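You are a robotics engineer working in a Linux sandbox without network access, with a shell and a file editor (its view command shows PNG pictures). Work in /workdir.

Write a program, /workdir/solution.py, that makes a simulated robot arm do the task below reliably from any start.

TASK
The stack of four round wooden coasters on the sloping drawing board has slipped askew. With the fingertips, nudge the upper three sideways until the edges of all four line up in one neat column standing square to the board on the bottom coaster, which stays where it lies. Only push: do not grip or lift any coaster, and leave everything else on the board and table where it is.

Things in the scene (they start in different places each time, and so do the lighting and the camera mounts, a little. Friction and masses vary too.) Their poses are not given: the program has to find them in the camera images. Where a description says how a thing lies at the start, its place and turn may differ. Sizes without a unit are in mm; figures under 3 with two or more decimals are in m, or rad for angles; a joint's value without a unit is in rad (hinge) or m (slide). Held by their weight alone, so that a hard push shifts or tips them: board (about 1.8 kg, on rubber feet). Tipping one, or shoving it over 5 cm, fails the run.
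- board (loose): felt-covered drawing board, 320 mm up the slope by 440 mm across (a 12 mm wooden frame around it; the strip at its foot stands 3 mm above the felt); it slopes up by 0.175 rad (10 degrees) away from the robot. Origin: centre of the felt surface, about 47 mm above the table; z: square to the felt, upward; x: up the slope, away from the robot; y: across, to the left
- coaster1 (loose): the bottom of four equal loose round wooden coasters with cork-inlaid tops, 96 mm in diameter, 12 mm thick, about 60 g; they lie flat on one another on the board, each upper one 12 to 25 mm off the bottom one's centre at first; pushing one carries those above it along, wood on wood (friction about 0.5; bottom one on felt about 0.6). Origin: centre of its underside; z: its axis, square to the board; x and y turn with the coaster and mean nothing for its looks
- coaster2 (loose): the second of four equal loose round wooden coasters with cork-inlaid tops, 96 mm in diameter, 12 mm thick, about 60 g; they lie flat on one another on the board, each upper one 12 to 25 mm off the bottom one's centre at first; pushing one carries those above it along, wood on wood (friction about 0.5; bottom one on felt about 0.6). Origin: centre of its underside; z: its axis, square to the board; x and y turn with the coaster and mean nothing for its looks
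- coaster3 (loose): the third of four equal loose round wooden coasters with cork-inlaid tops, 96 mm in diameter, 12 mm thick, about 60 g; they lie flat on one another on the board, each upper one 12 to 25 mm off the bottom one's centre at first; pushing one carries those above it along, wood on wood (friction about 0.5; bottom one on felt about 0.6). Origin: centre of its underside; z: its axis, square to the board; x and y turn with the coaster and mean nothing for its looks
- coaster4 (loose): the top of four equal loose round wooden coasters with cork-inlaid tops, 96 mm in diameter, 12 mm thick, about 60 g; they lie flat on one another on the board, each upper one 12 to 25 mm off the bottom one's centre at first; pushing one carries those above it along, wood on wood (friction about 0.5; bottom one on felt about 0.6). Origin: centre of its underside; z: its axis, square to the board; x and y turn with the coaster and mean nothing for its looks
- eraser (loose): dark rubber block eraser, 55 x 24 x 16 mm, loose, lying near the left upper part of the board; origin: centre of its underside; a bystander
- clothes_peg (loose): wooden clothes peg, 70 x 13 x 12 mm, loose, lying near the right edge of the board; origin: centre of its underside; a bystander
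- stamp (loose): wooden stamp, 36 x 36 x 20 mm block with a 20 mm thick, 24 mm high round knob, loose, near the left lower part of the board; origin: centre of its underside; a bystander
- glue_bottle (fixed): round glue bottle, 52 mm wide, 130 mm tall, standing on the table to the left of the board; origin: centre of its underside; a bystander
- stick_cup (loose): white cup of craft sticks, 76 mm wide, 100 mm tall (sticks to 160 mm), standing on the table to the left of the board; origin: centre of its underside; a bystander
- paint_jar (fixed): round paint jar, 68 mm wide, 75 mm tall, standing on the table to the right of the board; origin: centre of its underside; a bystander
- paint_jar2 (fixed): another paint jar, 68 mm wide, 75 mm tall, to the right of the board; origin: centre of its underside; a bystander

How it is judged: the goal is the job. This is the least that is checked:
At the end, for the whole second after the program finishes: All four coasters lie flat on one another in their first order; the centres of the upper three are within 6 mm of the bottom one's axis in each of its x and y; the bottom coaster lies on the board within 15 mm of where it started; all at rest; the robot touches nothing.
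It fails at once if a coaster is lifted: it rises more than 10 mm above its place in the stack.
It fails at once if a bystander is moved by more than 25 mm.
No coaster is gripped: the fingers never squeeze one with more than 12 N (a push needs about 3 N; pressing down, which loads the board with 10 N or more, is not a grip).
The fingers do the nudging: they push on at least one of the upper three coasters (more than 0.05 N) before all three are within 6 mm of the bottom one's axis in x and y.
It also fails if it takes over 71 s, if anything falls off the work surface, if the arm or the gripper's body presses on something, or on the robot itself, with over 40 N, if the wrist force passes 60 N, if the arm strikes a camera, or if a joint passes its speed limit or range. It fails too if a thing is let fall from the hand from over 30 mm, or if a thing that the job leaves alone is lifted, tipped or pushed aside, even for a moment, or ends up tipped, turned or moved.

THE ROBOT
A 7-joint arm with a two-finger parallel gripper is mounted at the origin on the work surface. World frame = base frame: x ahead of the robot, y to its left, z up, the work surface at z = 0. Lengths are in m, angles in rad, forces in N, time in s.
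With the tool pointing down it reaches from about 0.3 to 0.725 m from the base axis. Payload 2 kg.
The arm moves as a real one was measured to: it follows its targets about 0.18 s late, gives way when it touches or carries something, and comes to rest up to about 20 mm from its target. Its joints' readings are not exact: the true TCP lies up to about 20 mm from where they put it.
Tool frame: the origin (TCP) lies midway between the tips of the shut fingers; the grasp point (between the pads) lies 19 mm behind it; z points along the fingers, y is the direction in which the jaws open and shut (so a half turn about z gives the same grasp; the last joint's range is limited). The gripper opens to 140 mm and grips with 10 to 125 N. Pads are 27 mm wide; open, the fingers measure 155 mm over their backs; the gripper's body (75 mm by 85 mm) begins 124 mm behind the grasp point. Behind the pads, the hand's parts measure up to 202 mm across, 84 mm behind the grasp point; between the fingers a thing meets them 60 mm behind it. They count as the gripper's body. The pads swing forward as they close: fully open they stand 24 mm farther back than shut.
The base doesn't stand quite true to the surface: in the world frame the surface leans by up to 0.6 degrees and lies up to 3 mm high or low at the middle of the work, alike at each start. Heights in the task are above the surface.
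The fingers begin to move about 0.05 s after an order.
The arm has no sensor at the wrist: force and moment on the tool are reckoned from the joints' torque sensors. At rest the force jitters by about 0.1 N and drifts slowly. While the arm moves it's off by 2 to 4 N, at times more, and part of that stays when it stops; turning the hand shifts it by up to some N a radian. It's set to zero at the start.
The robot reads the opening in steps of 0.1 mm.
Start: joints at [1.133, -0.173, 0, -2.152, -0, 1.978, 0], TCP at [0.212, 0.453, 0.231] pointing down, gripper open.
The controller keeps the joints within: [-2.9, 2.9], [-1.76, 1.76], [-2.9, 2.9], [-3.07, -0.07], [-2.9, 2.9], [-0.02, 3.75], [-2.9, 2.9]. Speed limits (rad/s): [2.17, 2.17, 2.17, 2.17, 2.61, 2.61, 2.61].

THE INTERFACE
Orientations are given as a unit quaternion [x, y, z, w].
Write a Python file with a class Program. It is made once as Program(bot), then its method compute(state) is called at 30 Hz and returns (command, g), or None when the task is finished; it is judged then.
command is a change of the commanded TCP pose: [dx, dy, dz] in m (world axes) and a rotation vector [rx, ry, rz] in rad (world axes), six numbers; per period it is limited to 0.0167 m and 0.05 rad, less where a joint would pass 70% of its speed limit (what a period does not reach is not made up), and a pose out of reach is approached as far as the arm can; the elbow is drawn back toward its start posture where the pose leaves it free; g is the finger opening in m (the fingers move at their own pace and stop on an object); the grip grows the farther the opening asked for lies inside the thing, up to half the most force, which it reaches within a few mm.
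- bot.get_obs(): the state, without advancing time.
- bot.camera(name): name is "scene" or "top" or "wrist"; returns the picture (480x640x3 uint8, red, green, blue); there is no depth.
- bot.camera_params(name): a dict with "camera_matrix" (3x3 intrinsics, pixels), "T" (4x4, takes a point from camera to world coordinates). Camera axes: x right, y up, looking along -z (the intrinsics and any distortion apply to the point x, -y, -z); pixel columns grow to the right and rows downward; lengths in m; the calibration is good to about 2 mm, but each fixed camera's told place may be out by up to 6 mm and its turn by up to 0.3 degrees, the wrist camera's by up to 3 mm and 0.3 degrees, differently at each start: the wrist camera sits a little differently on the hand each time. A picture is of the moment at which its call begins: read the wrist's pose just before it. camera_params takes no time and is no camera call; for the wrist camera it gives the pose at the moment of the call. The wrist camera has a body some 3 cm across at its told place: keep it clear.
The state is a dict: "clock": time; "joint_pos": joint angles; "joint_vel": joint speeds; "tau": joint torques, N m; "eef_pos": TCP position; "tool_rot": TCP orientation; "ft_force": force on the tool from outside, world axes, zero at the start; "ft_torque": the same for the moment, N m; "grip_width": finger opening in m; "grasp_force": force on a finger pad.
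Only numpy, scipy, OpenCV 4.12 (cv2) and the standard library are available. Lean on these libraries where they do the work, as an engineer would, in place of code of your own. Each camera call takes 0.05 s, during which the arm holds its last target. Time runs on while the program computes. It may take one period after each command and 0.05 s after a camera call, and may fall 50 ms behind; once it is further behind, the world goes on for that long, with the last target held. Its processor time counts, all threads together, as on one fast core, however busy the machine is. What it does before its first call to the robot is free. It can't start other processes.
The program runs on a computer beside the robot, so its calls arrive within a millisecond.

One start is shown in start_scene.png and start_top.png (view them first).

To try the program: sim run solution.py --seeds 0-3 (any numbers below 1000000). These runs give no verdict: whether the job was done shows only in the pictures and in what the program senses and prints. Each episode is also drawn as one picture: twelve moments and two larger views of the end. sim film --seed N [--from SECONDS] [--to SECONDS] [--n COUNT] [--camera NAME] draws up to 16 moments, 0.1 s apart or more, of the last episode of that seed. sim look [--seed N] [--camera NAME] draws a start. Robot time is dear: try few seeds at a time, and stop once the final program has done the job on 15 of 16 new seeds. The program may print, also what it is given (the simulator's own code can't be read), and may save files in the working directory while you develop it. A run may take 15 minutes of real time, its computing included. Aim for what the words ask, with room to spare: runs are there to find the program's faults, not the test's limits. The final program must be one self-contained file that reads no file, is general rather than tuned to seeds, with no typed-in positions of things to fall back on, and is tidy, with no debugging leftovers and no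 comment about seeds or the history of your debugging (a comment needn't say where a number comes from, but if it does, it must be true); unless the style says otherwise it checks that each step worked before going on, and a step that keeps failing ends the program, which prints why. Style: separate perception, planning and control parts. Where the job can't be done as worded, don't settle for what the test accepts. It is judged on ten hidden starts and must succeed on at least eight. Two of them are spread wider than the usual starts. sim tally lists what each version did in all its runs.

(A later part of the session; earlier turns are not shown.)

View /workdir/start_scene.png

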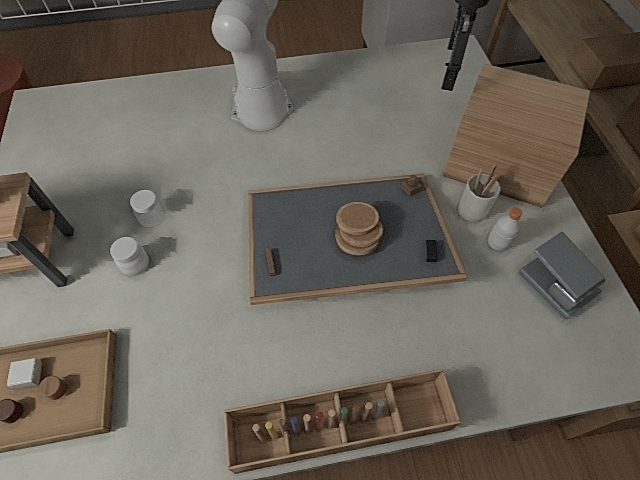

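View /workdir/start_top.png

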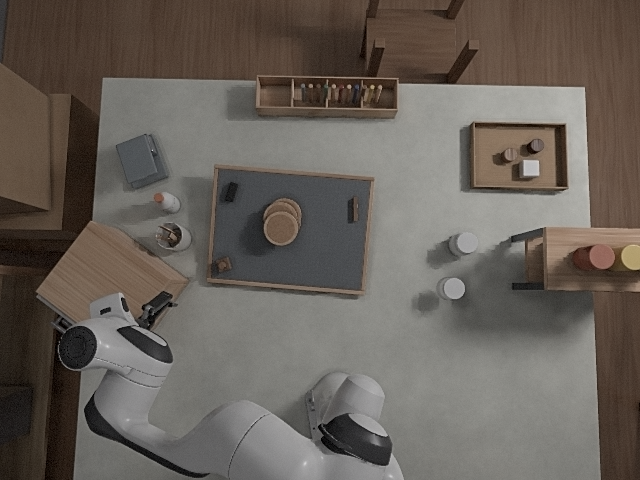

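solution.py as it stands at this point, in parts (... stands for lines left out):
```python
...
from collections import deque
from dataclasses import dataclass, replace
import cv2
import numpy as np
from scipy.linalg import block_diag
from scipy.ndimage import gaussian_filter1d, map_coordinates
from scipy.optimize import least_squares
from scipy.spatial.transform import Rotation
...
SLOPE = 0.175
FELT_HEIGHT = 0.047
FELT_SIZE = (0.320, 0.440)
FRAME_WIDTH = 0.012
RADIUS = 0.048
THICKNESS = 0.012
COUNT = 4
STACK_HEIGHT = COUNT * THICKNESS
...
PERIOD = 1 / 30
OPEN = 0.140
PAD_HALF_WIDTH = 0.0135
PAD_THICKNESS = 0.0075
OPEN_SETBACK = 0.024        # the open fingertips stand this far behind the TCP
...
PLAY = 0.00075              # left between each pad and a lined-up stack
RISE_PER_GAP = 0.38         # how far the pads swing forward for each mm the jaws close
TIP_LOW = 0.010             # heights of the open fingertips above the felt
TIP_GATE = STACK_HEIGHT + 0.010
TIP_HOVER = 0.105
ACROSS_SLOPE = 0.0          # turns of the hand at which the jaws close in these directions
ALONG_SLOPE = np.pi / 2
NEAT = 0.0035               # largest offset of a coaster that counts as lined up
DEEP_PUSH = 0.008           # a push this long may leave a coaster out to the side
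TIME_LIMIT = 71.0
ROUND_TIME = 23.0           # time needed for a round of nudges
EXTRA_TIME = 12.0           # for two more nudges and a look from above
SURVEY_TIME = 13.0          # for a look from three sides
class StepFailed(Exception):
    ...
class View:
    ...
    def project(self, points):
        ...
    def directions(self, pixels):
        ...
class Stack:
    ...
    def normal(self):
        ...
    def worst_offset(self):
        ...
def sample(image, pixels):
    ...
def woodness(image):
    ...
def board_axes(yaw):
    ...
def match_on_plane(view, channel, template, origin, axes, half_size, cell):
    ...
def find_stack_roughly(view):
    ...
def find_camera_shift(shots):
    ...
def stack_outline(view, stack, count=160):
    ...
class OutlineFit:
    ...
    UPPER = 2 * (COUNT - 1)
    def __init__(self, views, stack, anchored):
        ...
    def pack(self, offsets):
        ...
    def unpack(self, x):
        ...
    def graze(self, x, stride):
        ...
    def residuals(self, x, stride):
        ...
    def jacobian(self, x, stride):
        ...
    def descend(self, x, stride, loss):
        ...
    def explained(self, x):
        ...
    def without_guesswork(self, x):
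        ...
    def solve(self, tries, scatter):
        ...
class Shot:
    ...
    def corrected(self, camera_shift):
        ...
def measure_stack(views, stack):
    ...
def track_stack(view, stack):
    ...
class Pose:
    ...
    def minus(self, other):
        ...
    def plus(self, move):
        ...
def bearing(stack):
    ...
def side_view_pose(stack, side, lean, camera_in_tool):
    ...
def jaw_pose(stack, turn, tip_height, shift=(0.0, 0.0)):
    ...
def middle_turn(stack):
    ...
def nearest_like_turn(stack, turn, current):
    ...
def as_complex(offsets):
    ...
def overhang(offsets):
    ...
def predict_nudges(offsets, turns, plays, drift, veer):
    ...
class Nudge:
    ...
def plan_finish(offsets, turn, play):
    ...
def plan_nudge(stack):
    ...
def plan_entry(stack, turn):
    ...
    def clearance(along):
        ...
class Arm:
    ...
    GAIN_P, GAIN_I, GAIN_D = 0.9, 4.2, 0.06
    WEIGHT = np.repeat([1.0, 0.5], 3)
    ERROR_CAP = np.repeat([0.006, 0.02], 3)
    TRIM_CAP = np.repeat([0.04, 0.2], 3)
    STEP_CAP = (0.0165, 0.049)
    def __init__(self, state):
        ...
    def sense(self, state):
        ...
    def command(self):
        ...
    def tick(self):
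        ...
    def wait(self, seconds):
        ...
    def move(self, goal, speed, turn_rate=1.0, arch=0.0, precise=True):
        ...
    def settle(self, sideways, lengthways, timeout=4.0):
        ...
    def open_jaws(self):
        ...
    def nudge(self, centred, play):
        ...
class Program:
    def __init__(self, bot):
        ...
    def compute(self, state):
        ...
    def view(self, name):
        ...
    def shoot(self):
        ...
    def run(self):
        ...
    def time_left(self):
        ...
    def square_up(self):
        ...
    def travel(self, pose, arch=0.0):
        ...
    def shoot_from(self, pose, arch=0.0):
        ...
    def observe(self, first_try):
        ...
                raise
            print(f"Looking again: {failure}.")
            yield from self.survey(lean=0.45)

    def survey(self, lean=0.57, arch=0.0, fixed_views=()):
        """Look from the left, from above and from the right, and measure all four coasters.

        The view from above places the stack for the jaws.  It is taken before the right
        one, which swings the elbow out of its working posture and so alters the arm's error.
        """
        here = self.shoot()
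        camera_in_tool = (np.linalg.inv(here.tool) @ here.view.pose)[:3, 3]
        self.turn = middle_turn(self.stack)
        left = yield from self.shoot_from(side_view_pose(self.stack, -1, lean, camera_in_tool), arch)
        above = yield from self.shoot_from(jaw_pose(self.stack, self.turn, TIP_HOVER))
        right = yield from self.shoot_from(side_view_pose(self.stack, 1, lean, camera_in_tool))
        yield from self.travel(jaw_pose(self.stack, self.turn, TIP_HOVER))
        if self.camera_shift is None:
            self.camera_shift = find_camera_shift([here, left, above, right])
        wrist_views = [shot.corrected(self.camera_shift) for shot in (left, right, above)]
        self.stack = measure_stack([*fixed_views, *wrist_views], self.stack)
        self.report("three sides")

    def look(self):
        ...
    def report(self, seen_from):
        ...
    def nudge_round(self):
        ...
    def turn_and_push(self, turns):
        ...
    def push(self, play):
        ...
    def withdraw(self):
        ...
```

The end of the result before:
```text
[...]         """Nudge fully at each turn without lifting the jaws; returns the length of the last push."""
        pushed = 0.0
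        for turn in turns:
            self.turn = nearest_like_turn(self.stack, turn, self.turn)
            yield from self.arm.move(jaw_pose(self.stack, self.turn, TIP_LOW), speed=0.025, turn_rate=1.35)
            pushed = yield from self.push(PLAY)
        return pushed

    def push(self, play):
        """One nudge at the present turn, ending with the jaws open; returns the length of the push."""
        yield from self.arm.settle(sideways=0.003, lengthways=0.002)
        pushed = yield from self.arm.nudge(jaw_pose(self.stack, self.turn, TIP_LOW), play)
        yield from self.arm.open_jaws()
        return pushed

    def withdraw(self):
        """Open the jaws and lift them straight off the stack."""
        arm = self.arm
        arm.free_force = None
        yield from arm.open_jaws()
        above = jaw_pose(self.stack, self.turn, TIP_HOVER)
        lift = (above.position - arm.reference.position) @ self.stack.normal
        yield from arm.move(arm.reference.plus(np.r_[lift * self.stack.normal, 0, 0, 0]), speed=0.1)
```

```bash
cd /workdir && python3 - <<'E'
s=open('solution.py').read()
old='''        The view from above places the stack for the jaws.  It is taken before the right
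        one, which swings the elbow out of its working posture and so alters the arm's error.
'''
assert old in s
s=s.replace(old,"        The view from above places the stack for the jaws.\n")
open('solution.py','w').write(s)
E
sed -n 312,436p solution.py; awk 'length>120' solution.py; python3 -m pyflakes solution.py 2>&1 | head
```

```bash
cd /workdir && sim run solution.py --seeds 300-307
```

```text


def measure_stack(views, stack):
    """Find the base and all offsets from several sides."""
    return OutlineFit(views, stack, anchored=False).solve(tries=40, scatter=0.012)


def track_stack(view, stack):
    """Update the expected offsets from one overhead view, in which the base may be hidden."""
    seen = OutlineFit([view], stack, anchored=True).solve(tries=12, scatter=0.006)
    return replace(stack, offsets=seen.offsets)


# ------------------------------------------------------------------ planning

@dataclass
class Pose:
    position: np.ndarray
    rotation: Rotation

    def minus(self, other):
        """The six-number move that takes the other pose to this one."""
        return np.r_[self.position - other.position, (self.rotation * other.rotation.inv()).as_rotvec()]

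    def plus(self, move):
        return Pose(self.position + move[:3], Rotation.from_rotvec(move[3:]) * self.rotation)


def bearing(stack):
    return np.arctan2(stack.base[1], stack.base[0])


def side_view_pose(stack, side, lean, camera_in_tool):
    """Hand leaning to the left (side -1) or right (+1), the stack in view between its fingers."""
    rotation = (Rotation.from_euler("Z", bearing(stack))
                * Rotation.from_euler("XZX", [lean * side, 0.85 * side, np.pi]))
    line_of_sight = 0.38 * np.array([0.28, 0.06, 0.96])
    middle = stack.base + stack.normal * STACK_HEIGHT / 2
    return Pose(middle - rotation.apply(camera_in_tool + line_of_sight), rotation)


def jaw_pose(stack, turn, tip_height, shift=(0.0, 0.0)):
    """Open jaws square to the board, the tool's x turned from the board's x by the given angle.

    The shift is off the bottom coaster's axis: along the pads, and across the jaws.
    """
    flat = Rotation.from_matrix(stack.axes) * Rotation.from_euler("Z", turn)
    return Pose(stack.base + flat.apply([*shift, tip_height - OPEN_SETBACK]),
                flat * Rotation.from_euler("X", np.pi))


def middle_turn(stack):
    """The turn at which the tool's x points away from the robot and the wrist is mid-range."""
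    return bearing(stack) - np.arctan2(stack.axes[1, 0], stack.axes[0, 0])


def nearest_like_turn(stack, turn, current):
    """Of the turns half a circle apart, which set the jaws alike, the nearest within reach."""
    alike = turn + np.pi * np.arange(-2, 3)
    alike = alike[np.abs(alike - middle_turn(stack)) < 2.0]
    return alike[np.abs(alike - current).argmin()]


def as_complex(offsets):
    return offsets[..., 0] + 1j * offsets[..., 1]


def overhang(offsets):
    """How far off a coaster's centre the weight above it bears, at worst; it topples at RADIUS."""
    sag = np.tan(SLOPE) * THICKNESS / 2
    return np.max([np.abs(offsets[..., k:].mean(axis=-1) - sag * (COUNT - k) - offsets[..., k - 1])
                   for k in range(1, COUNT)], axis=0)


def predict_nudges(offsets, turns, plays, drift, veer):
    """Outcomes of candidate nudges, on complex offsets: new offsets, worst overhang, distance slid.

    A pushed coaster carries those above it.  As it slides it drifts downhill, and veers
    to the side of the contact on which the weight it carries lies; drift and veer say
    how strongly.
    """
    heading = np.exp(1j * turns)[:, None]
    jaws = offsets / heading            # real part along the pads, imaginary part across the jaws
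    first_touch = np.maximum(np.abs(jaws.imag).max(axis=1), plays)
    worst, slid = np.zeros(len(turns)), np.zeros(len(turns))
    for room in np.linspace(first_touch, plays, 7)[1:]:
        for k in range(1, COUNT):
            along, across = jaws[:, k].real, jaws[:, k].imag
            contact = np.clip(along, -PAD_HALF_WIDTH, PAD_HALF_WIDTH)
            limit = room + RADIUS - np.sqrt(np.maximum(RADIUS ** 2 - (along - contact) ** 2, 0))
            push = np.clip(across, -limit, limit) - across
            sideways = veer * (jaws[:, k:].real.mean(axis=1) - contact) / RADIUS - drift * np.cos(turns)
            jaws[:, k:] += (np.abs(push) * sideways + 1j * push)[:, None]
            slid += np.abs(push)
        worst = np.maximum(worst, overhang(jaws * heading))
    return jaws * heading, worst, slid


@dataclass
class Nudge:
    turn: float
    play: float             # coasters are pushed to within this of the bottom one's axis
    outcome: np.ndarray     # the offsets expected after it
    finish: list            # turns of the nudges that complete the job, if the jaws can stay down


def plan_finish(offsets, turn, play):
    """The last nudges: along the slope, across it, and along it to take up the drift.

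    Empty if a coaster might drift out into the path of the open jaws as they turn.
    """
    done_along = play <= PLAY and abs(np.cos(turn)) < 0.3
    turns = [ACROSS_SLOPE, ALONG_SLOPE] if done_along else [ALONG_SLOPE, ACROSS_SLOPE, ALONG_SLOPE]
    for next_turn in turns:
        offsets = predict_nudges(offsets, np.array([next_turn]), np.array([PLAY]), drift=0.8, veer=1.0)[0][0]
        if np.abs(offsets).max() > OPEN / 2 - RADIUS - 0.005:
            return []
    return turns


def plan_nudge(stack):
    """The nudge that fits the jaws, does not endanger the stack and leaves it most compact."""
    offsets = as_complex(stack.offsets)
    turns, plays = (grid.ravel() for grid in np.meshgrid(np.radians(np.arange(-90, 90, 5)),
                                                         PLAY + np.linspace(0, 0.018, 7)))
```

```text
seed 300: ran (42.33 s, 0.81 s of it while the program computed)
  peaks (forces smoothed over 0.04 s; joint_speed as a share of its limit): {'wrist_N': 1.83, 'joint_speed': 0.71}
  printed:
    Offsets seen from three sides (mm): [[4.9, 16.1], [-16.4, 16.8], [3.1, -19.1]]
    Offsets seen from above (mm): [[-3.7, -1.4], [-25.0, 0.2], [-25.7, -4.7]]
    Offsets seen from three sides (mm): [[-0.1, -0.5], [0.2, -0.1], [0.2, -1.6]]
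    Done: the coasters are seen to line up within 1.6 mm.
    The bottom one is seen 0.9 mm from where it lay.
seed 301: ran (40.45 s, 0.9 s of it while the program computed)
  peaks (forces smoothed over 0.04 s; joint_speed as a share of its limit): {'wrist_N': 1.24, 'joint_speed': 0.7}
  printed:
    Offsets seen from three sides (mm): [[-12.1, -5.5], [-6.5, -20.7], [11.3, 3.9]]
    Offsets seen from above (mm): [[-14.5, -1.5], [-14.7, -1.4], [-10.8, -0.2]]
    Offsets seen from three sides (mm): [[-0.7, -0.0], [-0.9, 0.2], [-0.7, -1.1]]
    Done: the coasters are seen to line up within 1.3 mm.
    The bottom one is seen 1.4 mm from where it lay.
seed 302: ran (45.71 s, 1.26 s of it while the program computed)
  peaks (forces smoothed over 0.04 s; joint_speed as a share of its limit): {'wrist_N': 1.37, 'joint_speed': 0.7}
  printed:
    Offsets seen from three sides (mm): [[-6.7, 22.4], [-15.9, 0.4], [-9.1, -16.8]]
    Offsets seen from above (mm): [[-15.9, 15.9], [-18.5, 12.3], [-8.5, 5.4]]
    Offsets seen from three sides (mm): [[0.3, 0.1], [0.4, -2.6], [0.2, -1.6]]
    Done: the coasters are seen to line up within 2.6 mm.
    The bottom one is seen 1.8 mm from where it lay.
seed 303: ran (45.87 s, 0.85 s of it while the program computed)
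  peaks (forces smoothed over 0.04 s; joint_speed as a share of its limit): {'wrist_N': 1.27, 'joint_speed': 0.71}
  printed:
    Offsets seen from three sides (mm): [[-4.3, 15.4], [-20.6, -0.1], [14.9, -13.0]]
    Offsets seen from above (mm): [[2.0, 3.5], [-14.9, -12.4], [-5.8, -15.1]]
    Offsets seen from three sides (mm): [[-0.2, -0.9], [0.2, -0.4], [0.0, -2.1]]
    Done: the coasters are seen to line up within 2.1 mm.
    The bottom one is seen 1.1 mm from where it lay.
seed 304: ran (40.77 s, 1.05 s of it while the program computed)
  peaks (forces smoothed over 0.04 s; joint_speed as a share of its limit): {'wrist_N': 1.52, 'joint_speed': 0.7}
  printed:
    Offsets seen from three sides (mm): [[-15.8, 11.0], [4.7, -13.1], [19.8, -3.6]]
    Offsets seen from above (mm): [[-20.5, -2.3], [-13.1, -4.5], [-2.8, -1.9]]
    Offsets seen from three sides (mm): [[0.0, 0.6], [0.0, -2.1], [0.1, 0.1]]
    Done: the coasters are seen to line up within 2.1 mm.
    The bottom one is seen 2.5 mm from where it lay.
seed 305: ran (33.83 s, 0.97 s of it while the program computed)
  peaks (forces smoothed over 0.04 s; joint_speed as a share of its limit): {'wrist_N': 1.72, 'joint_speed': 0.71}
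  printed:
    Offsets seen from three sides (mm): [[12.9, 7.7], [-7.8, 12.9], [-18.2, 2.8]]
    Offsets seen from three sides (mm): [[-0.7, -0.4], [-0.5, -0.5], [-0.5, -2.3]]
    Done: the coasters are seen to line up within 2.3 mm.
    The bottom one is seen 0.9 mm from where it lay.
seed 306: ran (40.53 s, 1.15 s of it while the program computed)
  peaks (forces smoothed over 0.04 s; joint_speed as a share of its limit): {'wrist_N': 1.36, 'joint_speed': 0.69}
  printed:
    Offsets seen from three sides (mm): [[-12.3, -3.3], [4.1, -13.8], [17.8, 4.7]]
    Offsets seen from above (mm): [[-13.6, -1.4], [0.3, -0.8], [1.7, -1.3]]
    Offsets seen from three sides (mm): [[-1.0, 0.1], [0.3, -2.9], [-0.8, 0.1]]
    Done: the coasters are seen to line up within 2.9 mm.
    The bottom one is seen 1.8 mm from where it lay.
seed 307: ran (44.49 s, 1.48 s of it while the program computed)
  peaks (forces smoothed over 0.04 s; joint_speed as a share of its limit): {'wrist_N': 1.48, 'joint_speed': 0.69}
  printed:
    Offsets seen from three sides (mm): [[2.0, 18.9], [-11.3, -7.7], [4.5, -15.9]]
    Offsets seen from above (mm): [[-12.6, 10.2], [-14.5, 9.2], [-2.9, -0.2]]
    Offsets seen from three sides (mm): [[-0.3, -0.3], [0.0, -0.3], [-0.1, -1.6]]
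    Done: the coasters are seen to line up within 1.6 mm.
    The bottom one is seen 1.6 mm from where it lay.
seed 300 drawn, picture: /workdir/pics/film_51_300.png
seed 301 drawn, picture: /workdir/pics/film_51_301.png
seed 302 drawn, picture: /workdir/pics/film_51_302.png
seed 303 drawn, picture: /workdir/pics/film_51_303.png
seed 304 drawn, picture: /workdir/pics/film_51_304.png
seed 305 drawn, picture: /workdir/pics/film_51_305.png
seed 306 drawn, picture: /workdir/pics/film_51_306.png
seed 307 drawn, picture: /workdir/pics/film_51_307.png
8 run
```

```bash
cd /workdir && sim run solution.py --seeds 308-315
```

View /workdir/pics/film_51_300.png

```text
seed 308: ran (52.36 s, 0.89 s of it while the program computed)
  peaks (forces smoothed over 0.04 s; joint_speed as a share of its limit): {'wrist_N': 1.23, 'joint_speed': 0.7}
  printed:
    Offsets seen from three sides (mm): [[-2.1, 19.2], [-18.1, 7.6], [-3.9, -20.7]]
    Offsets seen from above (mm): [[-10.7, 13.9], [-24.8, 11.1], [-3.7, -3.1]]
    Offsets seen from above (mm): [[0.9, 9.3], [-0.4, 1.9], [-1.2, -9.0]]
    Offsets seen from three sides (mm): [[-0.7, -1.1], [-0.4, 0.6], [-0.4, -1.1]]
    Done: the coasters are seen to line up within 1.3 mm.
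    The bottom one is seen 2.4 mm from where it lay.
seed 309: ran (63.49 s, 1.01 s of it while the program computed)
  peaks (forces smoothed over 0.04 s; joint_speed as a share of its limit): {'wrist_N': 1.92, 'joint_speed': 0.69}
  printed:
    Offsets seen from three sides (mm): [[0.5, -23.3], [21.4, -5.7], [-11.5, 13.2]]
    Offsets seen from above (mm): [[-5.8, -17.9], [14.5, -0.4], [-18.7, -2.3]]
    Offsets seen from above (mm): [[0.6, -16.3], [0.7, 0.6], [-0.9, 1.5]]
    Offsets seen from above (mm): [[1.9, -9.0], [-2.3, 6.8], [-4.5, 6.4]]
    Offsets seen from three sides (mm): [[-0.6, 0.2], [-1.4, -2.8], [-1.1, -1.0]]
    Done: the coasters are seen to line up within 3.2 mm.
    The bottom one is seen 2.2 mm from where it lay.
seed 310: ran (40.08 s, 0.69 s of it while the program computed)
  peaks (forces smoothed over 0.04 s; joint_speed as a share of its limit): {'wrist_N': 1.76, 'joint_speed': 0.7}
  printed:
    Offsets seen from three sides (mm): [[17.0, 9.6], [-14.3, 8.2], [3.7, -16.0]]
    Offsets seen from above (mm): [[9.9, 1.3], [-22.0, 1.9], [-11.4, -6.4]]
    Offsets seen from three sides (mm): [[1.2, 0.2], [-0.3, -0.4], [-0.0, -1.9]]
    Done: the coasters are seen to line up within 1.9 mm.
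    The bottom one is seen 0.6 mm from where it lay.
seed 311: ran (45.95 s, 0.93 s of it while the program computed)
  peaks (forces smoothed over 0.04 s; joint_speed as a share of its limit): {'wrist_N': 2.17, 'joint_speed': 0.68}
  printed:
    Offsets seen from three sides (mm): [[-17.0, 1.9], [11.5, -9.9], [23.3, 0.9]]
    Offsets seen from above (mm): [[-2.9, -8.0], [-2.7, -10.0], [2.9, 2.5]]
    Offsets seen from three sides (mm): [[-0.7, -0.0], [-0.1, -2.0], [-0.6, -0.1]]
    Done: the coasters are seen to line up within 2.0 mm.
    The bottom one is seen 2.4 mm from where it lay.
seed 312: ran (50.6 s, 0.93 s of it while the program computed)
  peaks (forces smoothed over 0.04 s; joint_speed as a share of its limit): {'wrist_N': 1.7, 'joint_speed': 0.7}
  printed:
    Offsets seen from three sides (mm): [[8.3, 21.0], [-10.6, 11.4], [-13.9, -12.5]]
    Offsets seen from above (mm): [[-4.5, 15.7], [-6.7, 15.8], [0.6, -4.6]]
    Offsets seen from above (mm): [[-10.3, 1.0], [-19.2, 2.2], [-24.8, -7.3]]
    Offsets seen from three sides (mm): [[-0.0, -0.6], [0.3, -0.4], [0.2, -1.8]]
    Done: the coasters are seen to line up within 1.9 mm.
    The bottom one is seen 2.5 mm from where it lay.
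seed 313: ran (49.8 s, 0.8 s of it while the program computed)
  peaks (forces smoothed over 0.04 s; joint_speed as a share of its limit): {'wrist_N': 1.29, 'joint_speed': 0.71}
  printed:
    Offsets seen from three sides (mm): [[2.4, 12.3], [-19.1, 9.5], [-8.4, -17.1]]
    Offsets seen from above (mm): [[0.7, 11.9], [-7.0, 12.9], [0.3, -14.2]]
    Offsets seen from above (mm): [[-7.1, 2.0], [-14.8, 3.1], [-15.0, 1.9]]
    Offsets seen from three sides (mm): [[-0.2, -0.6], [0.1, -0.3], [0.1, -1.8]]
    Done: the coasters are seen to line up within 1.8 mm.
    The bottom one is seen 1.1 mm from where it lay.
seed 314: ran (41.89 s, 0.84 s of it while the program computed)
  peaks (forces smoothed over 0.04 s; joint_speed as a share of its limit): {'wrist_N': 1.85, 'joint_speed': 0.71}
  printed:
    Offsets seen from three sides (mm): [[5.5, -19.7], [20.6, -1.9], [4.1, 17.3]]
    Offsets seen from above (mm): [[-9.5, -3.7], [5.7, 5.1], [-7.5, -0.9]]
    Offsets seen from three sides (mm): [[-1.7, 0.3], [-2.2, 2.0], [-2.0, 1.1]]
    Done: the coasters are seen to line up within 3.0 mm.
    The bottom one is seen 0.4 mm from where it lay.
seed 315: ran (49.8 s, 0.7 s of it while the program computed)
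  peaks (forces smoothed over 0.04 s; joint_speed as a share of its limit): {'wrist_N': 1.29, 'joint_speed': 0.71}
  printed:
    Offsets seen from three sides (mm): [[7.1, 15.8], [-15.2, 9.3], [-9.0, -13.1]]
    Offsets seen from above (mm): [[-2.8, 13.3], [-4.0, 13.2], [2.0, -9.0]]
    Offsets seen from above (mm): [[-10.3, 2.6], [-11.0, 1.2], [-12.4, -0.2]]
    Offsets seen from three sides (mm): [[0.3, -0.0], [-0.1, -0.2], [0.2, -1.6]]
    Done: the coasters are seen to line up within 1.6 mm.
    The bottom one is seen 1.6 mm from where it lay.
seed 308 drawn, picture: /workdir/pics/film_59_308.png
seed 309 drawn, picture: /workdir/pics/film_59_309.png
seed 310 drawn, picture: /workdir/pics/film_59_310.png
seed 311 drawn, picture: /workdir/pics/film_59_311.png
seed 312 drawn, picture: /workdir/pics/film_59_312.png
seed 313 drawn, picture: /workdir/pics/film_59_313.png
seed 314 drawn, picture: /workdir/pics/film_59_314.png
seed 315 drawn, picture: /workdir/pics/film_59_315.png
8 run
```

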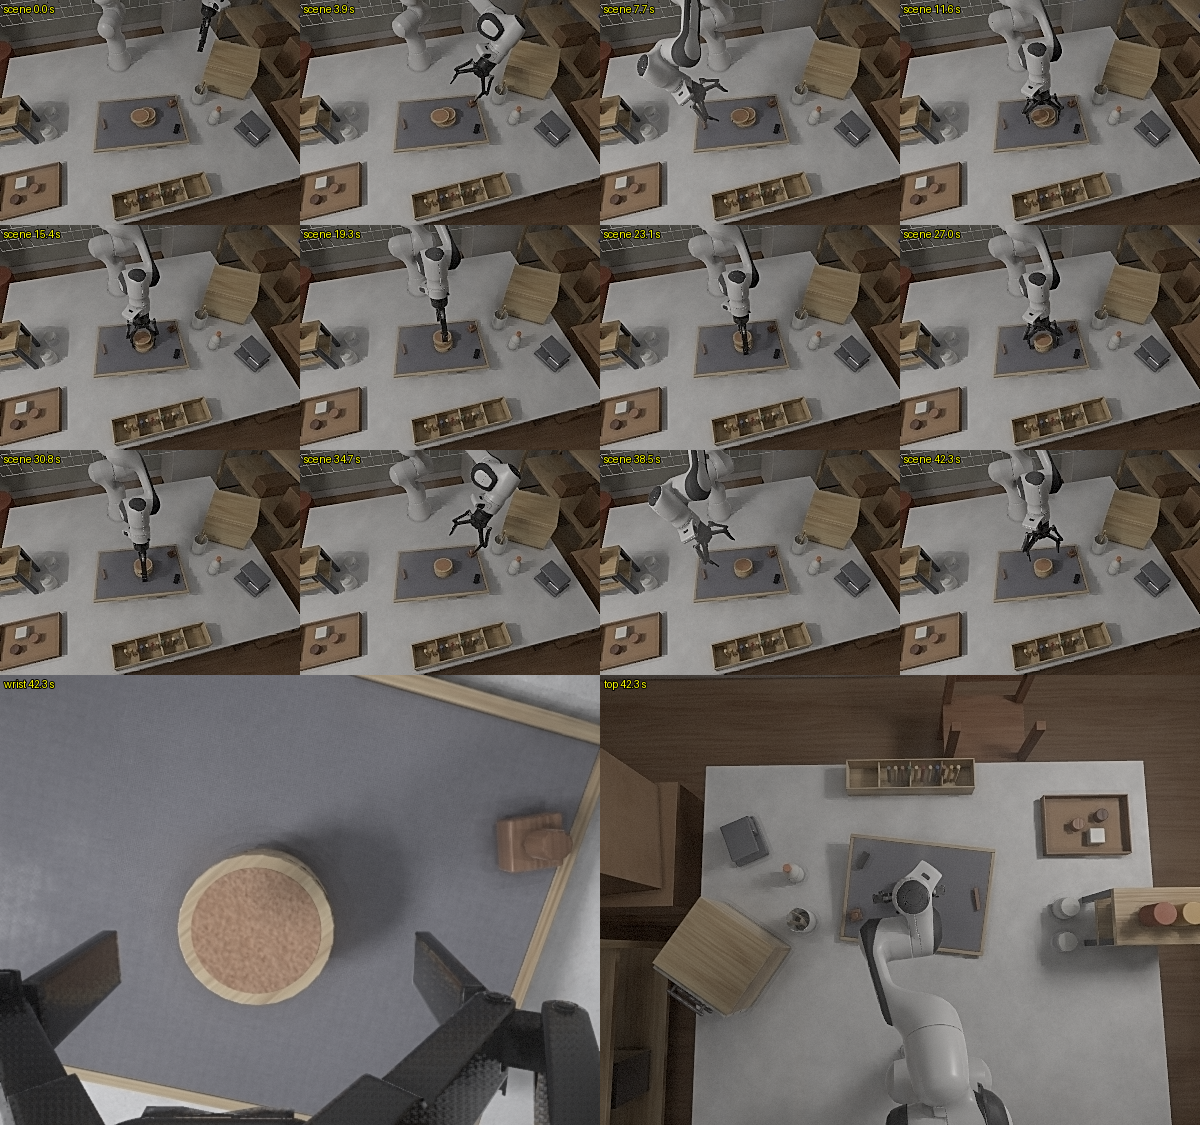

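```bash
cd /workdir && python3 - <<'E'
import cv2,glob,numpy as np
rows=[];ends=[]
for s in range(300,316):
    im=cv2.imread(glob.glob(f'pics/film_5?_{s}.png')[0])
    a=im[0:225,0:300][70:190,50:260]; b=im[450:675,900:1200][70:190,50:260]
    d=np.clip(cv2.absdiff(a,b).astype(int)*3,0,255).astype(np.uint8)
    t=cv2.resize(np.hstack([a,b,d]),None,fx=1.4,fy=1.4,interpolation=cv2.INTER_CUBIC)
    cv2.putText(t,str(s),(3,14),0,.5,(0,255,255),1); rows.append(t)
    e=cv2.resize(im[675:1125,0:600],None,fx=.66,fy=.66); cv2.putText(e,str(s),(3,34),0,.6,(0,255,255),1); ends.append(e)
cv2.imwrite('dev/ba.png',np.vstack([np.hstack(rows[i:i+2]) for i in range(0,16,2)]))
cv2.imwrite('dev/ends16.png',np.vstack([np.hstack(ends[i:i+4]) for i in range(0,16,4)]))
E
sim tally
```

View /workdir/dev/ba.png

View /workdir/dev/ends16.png

```text
versions 1-1: 2 runs
version 2, dev/explore.py: 1 runs, on seeds 1; peak wrist force 2 N, highest fall 0 mm, largest shift of a thing to be left alone 0 mm
version 3, dev/explore2.py: 3 runs, on seeds 2-4; peak wrist force 3 N, highest fall 0 mm, largest shift of a thing to be left alone 0 mm
version 4, dev/try.py: 1 runs, on seeds 1; peak wrist force 6 N, highest fall 4 mm, largest shift of a thing to be left alone 2 mm
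version 5, dev/try.py: 2 runs, on seeds 1-2; peak wrist force 2 N, highest fall 0 mm, largest shift of a thing to be left alone 1 mm
version 6, dev/try.py: 6 runs, on seeds 5-10; peak wrist force 3 N, highest fall 0 mm, largest shift of a thing to be left alone 3 mm
version 7, dev/try.py: 5 runs, on seeds 8,11-14; peak wrist force 3 N, highest fall 0 mm, largest shift of a thing to be left alone 2 mm
version 8, solution.py: 8 runs, on seeds 100-107; peak wrist force 3 N, highest fall 0 mm, largest shift of a thing to be left alone 2 mm
version 9, dev/try.py: 1 runs, on seeds 101; peak wrist force 3 N, highest fall 0 mm, largest shift of a thing to be left alone 2 mm
version 10, dev/try.py: 3 runs, on seeds 6,8,101; peak wrist force 2 N, highest fall 0 mm, largest shift of a thing to be left alone 5 mm
version 11, solution.py: 8 runs, on seeds 200-207; peak wrist force 2 N, highest fall 0 mm, largest shift of a thing to be left alone 2 mm
version 12, dev/try.py: 3 runs, on seeds 203-205; peak wrist force 2 N, highest fall 0 mm, largest shift of a thing to be left alone 1 mm
version 13, solution.py as it stands: 16 runs, on seeds 300-315; peak wrist force 2 N, highest fall 0 mm, largest shift of a thing to be left alone 2 mm
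```

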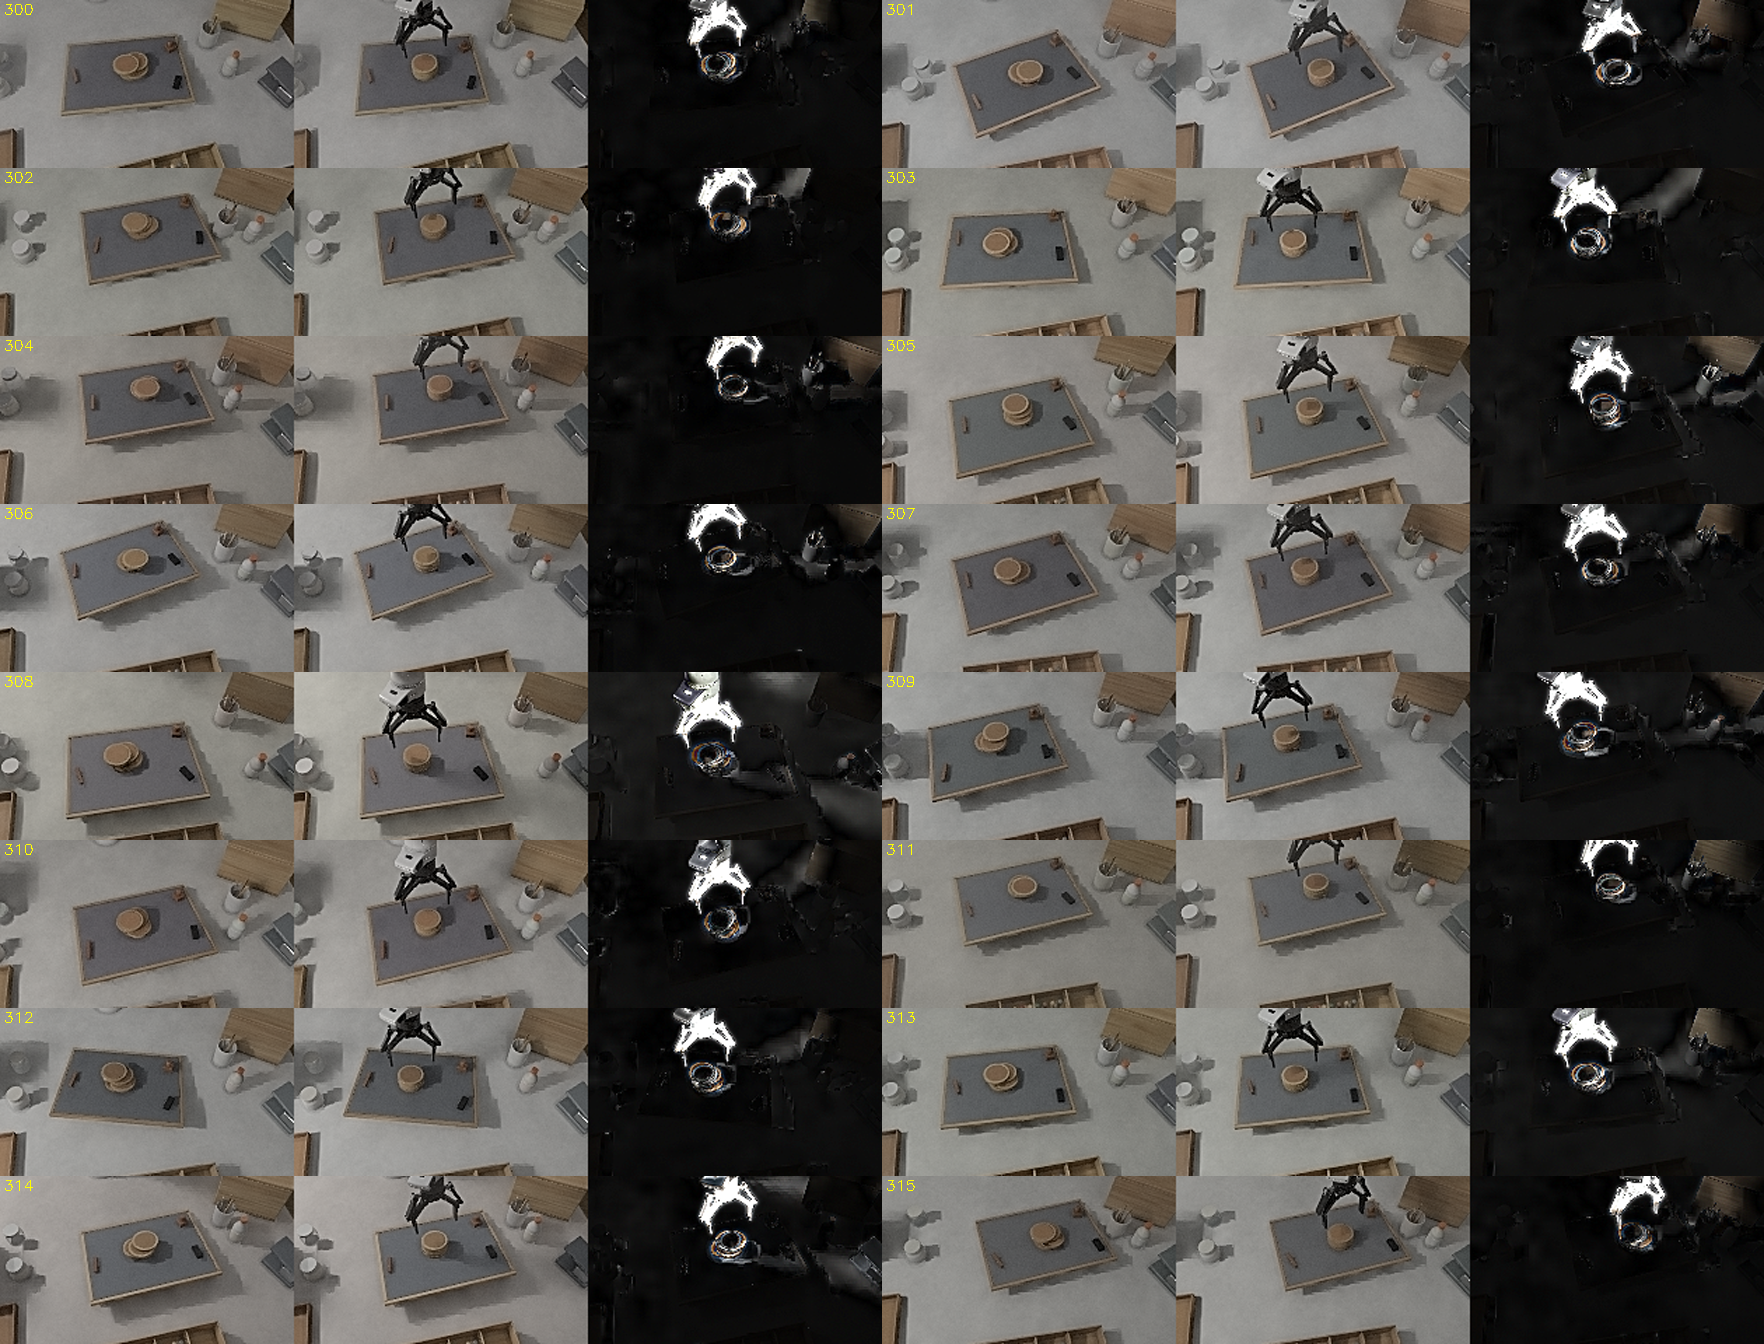

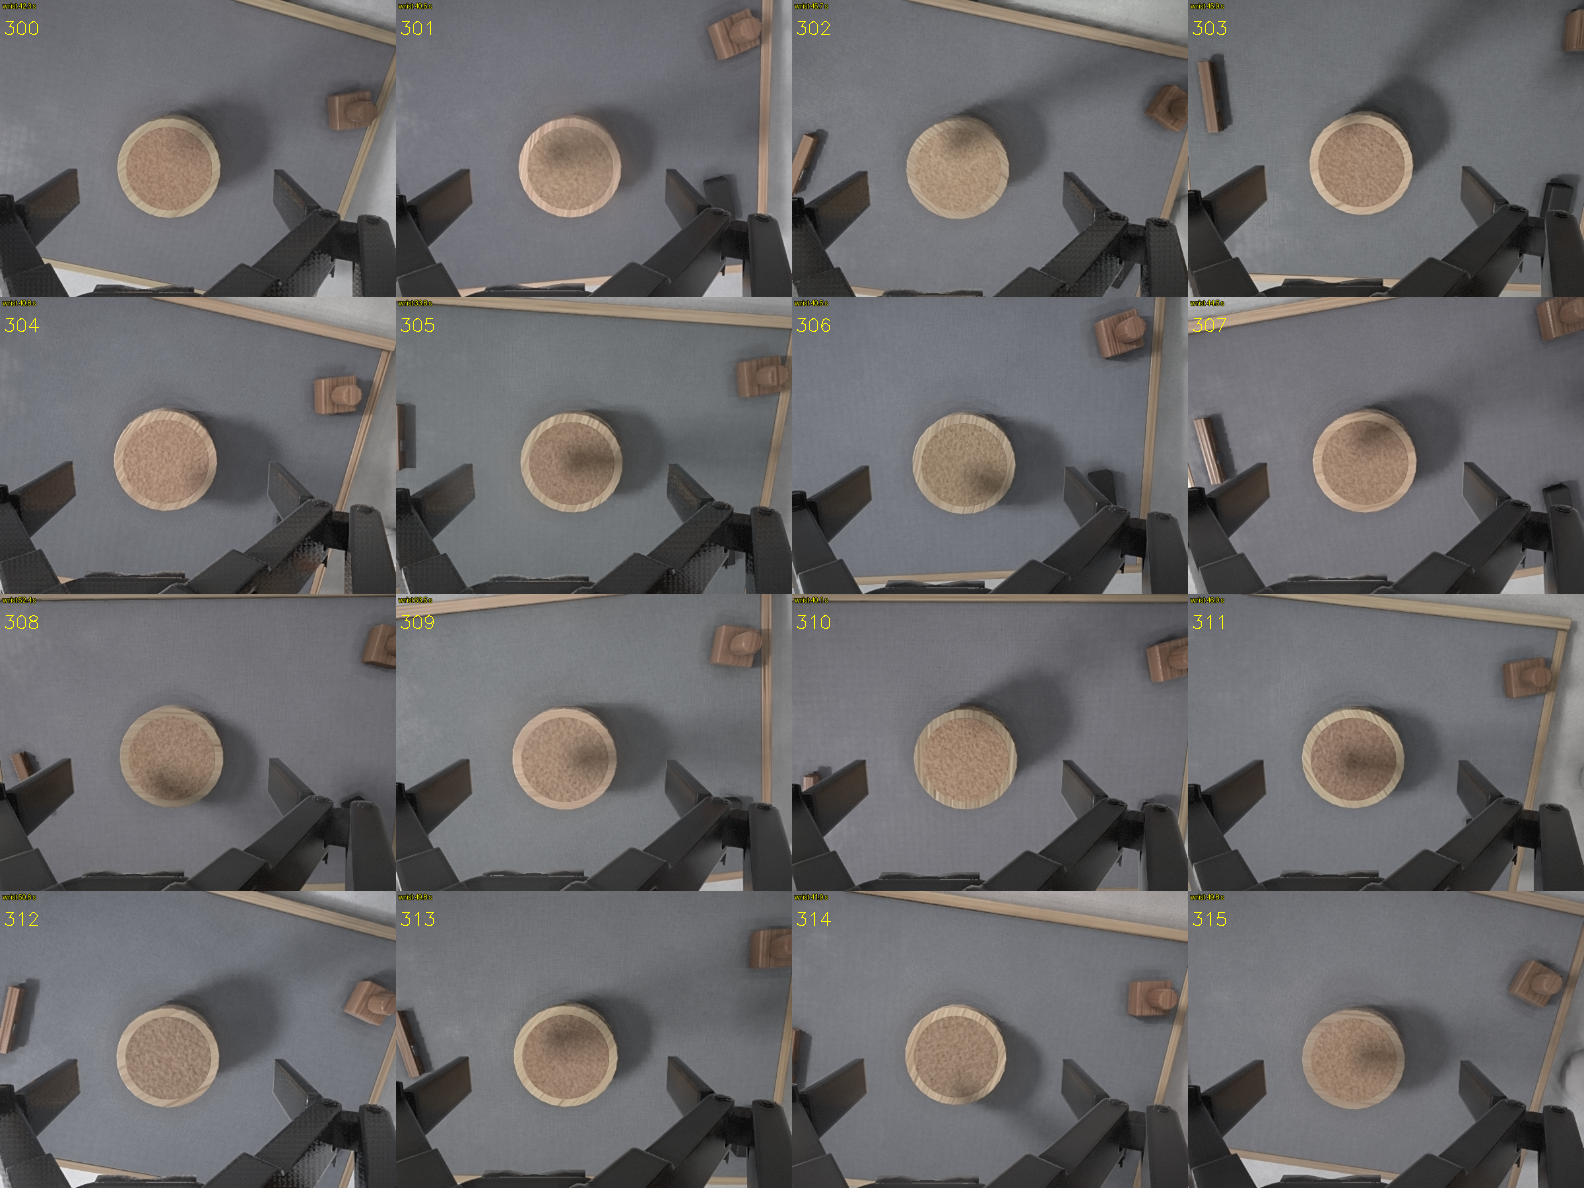

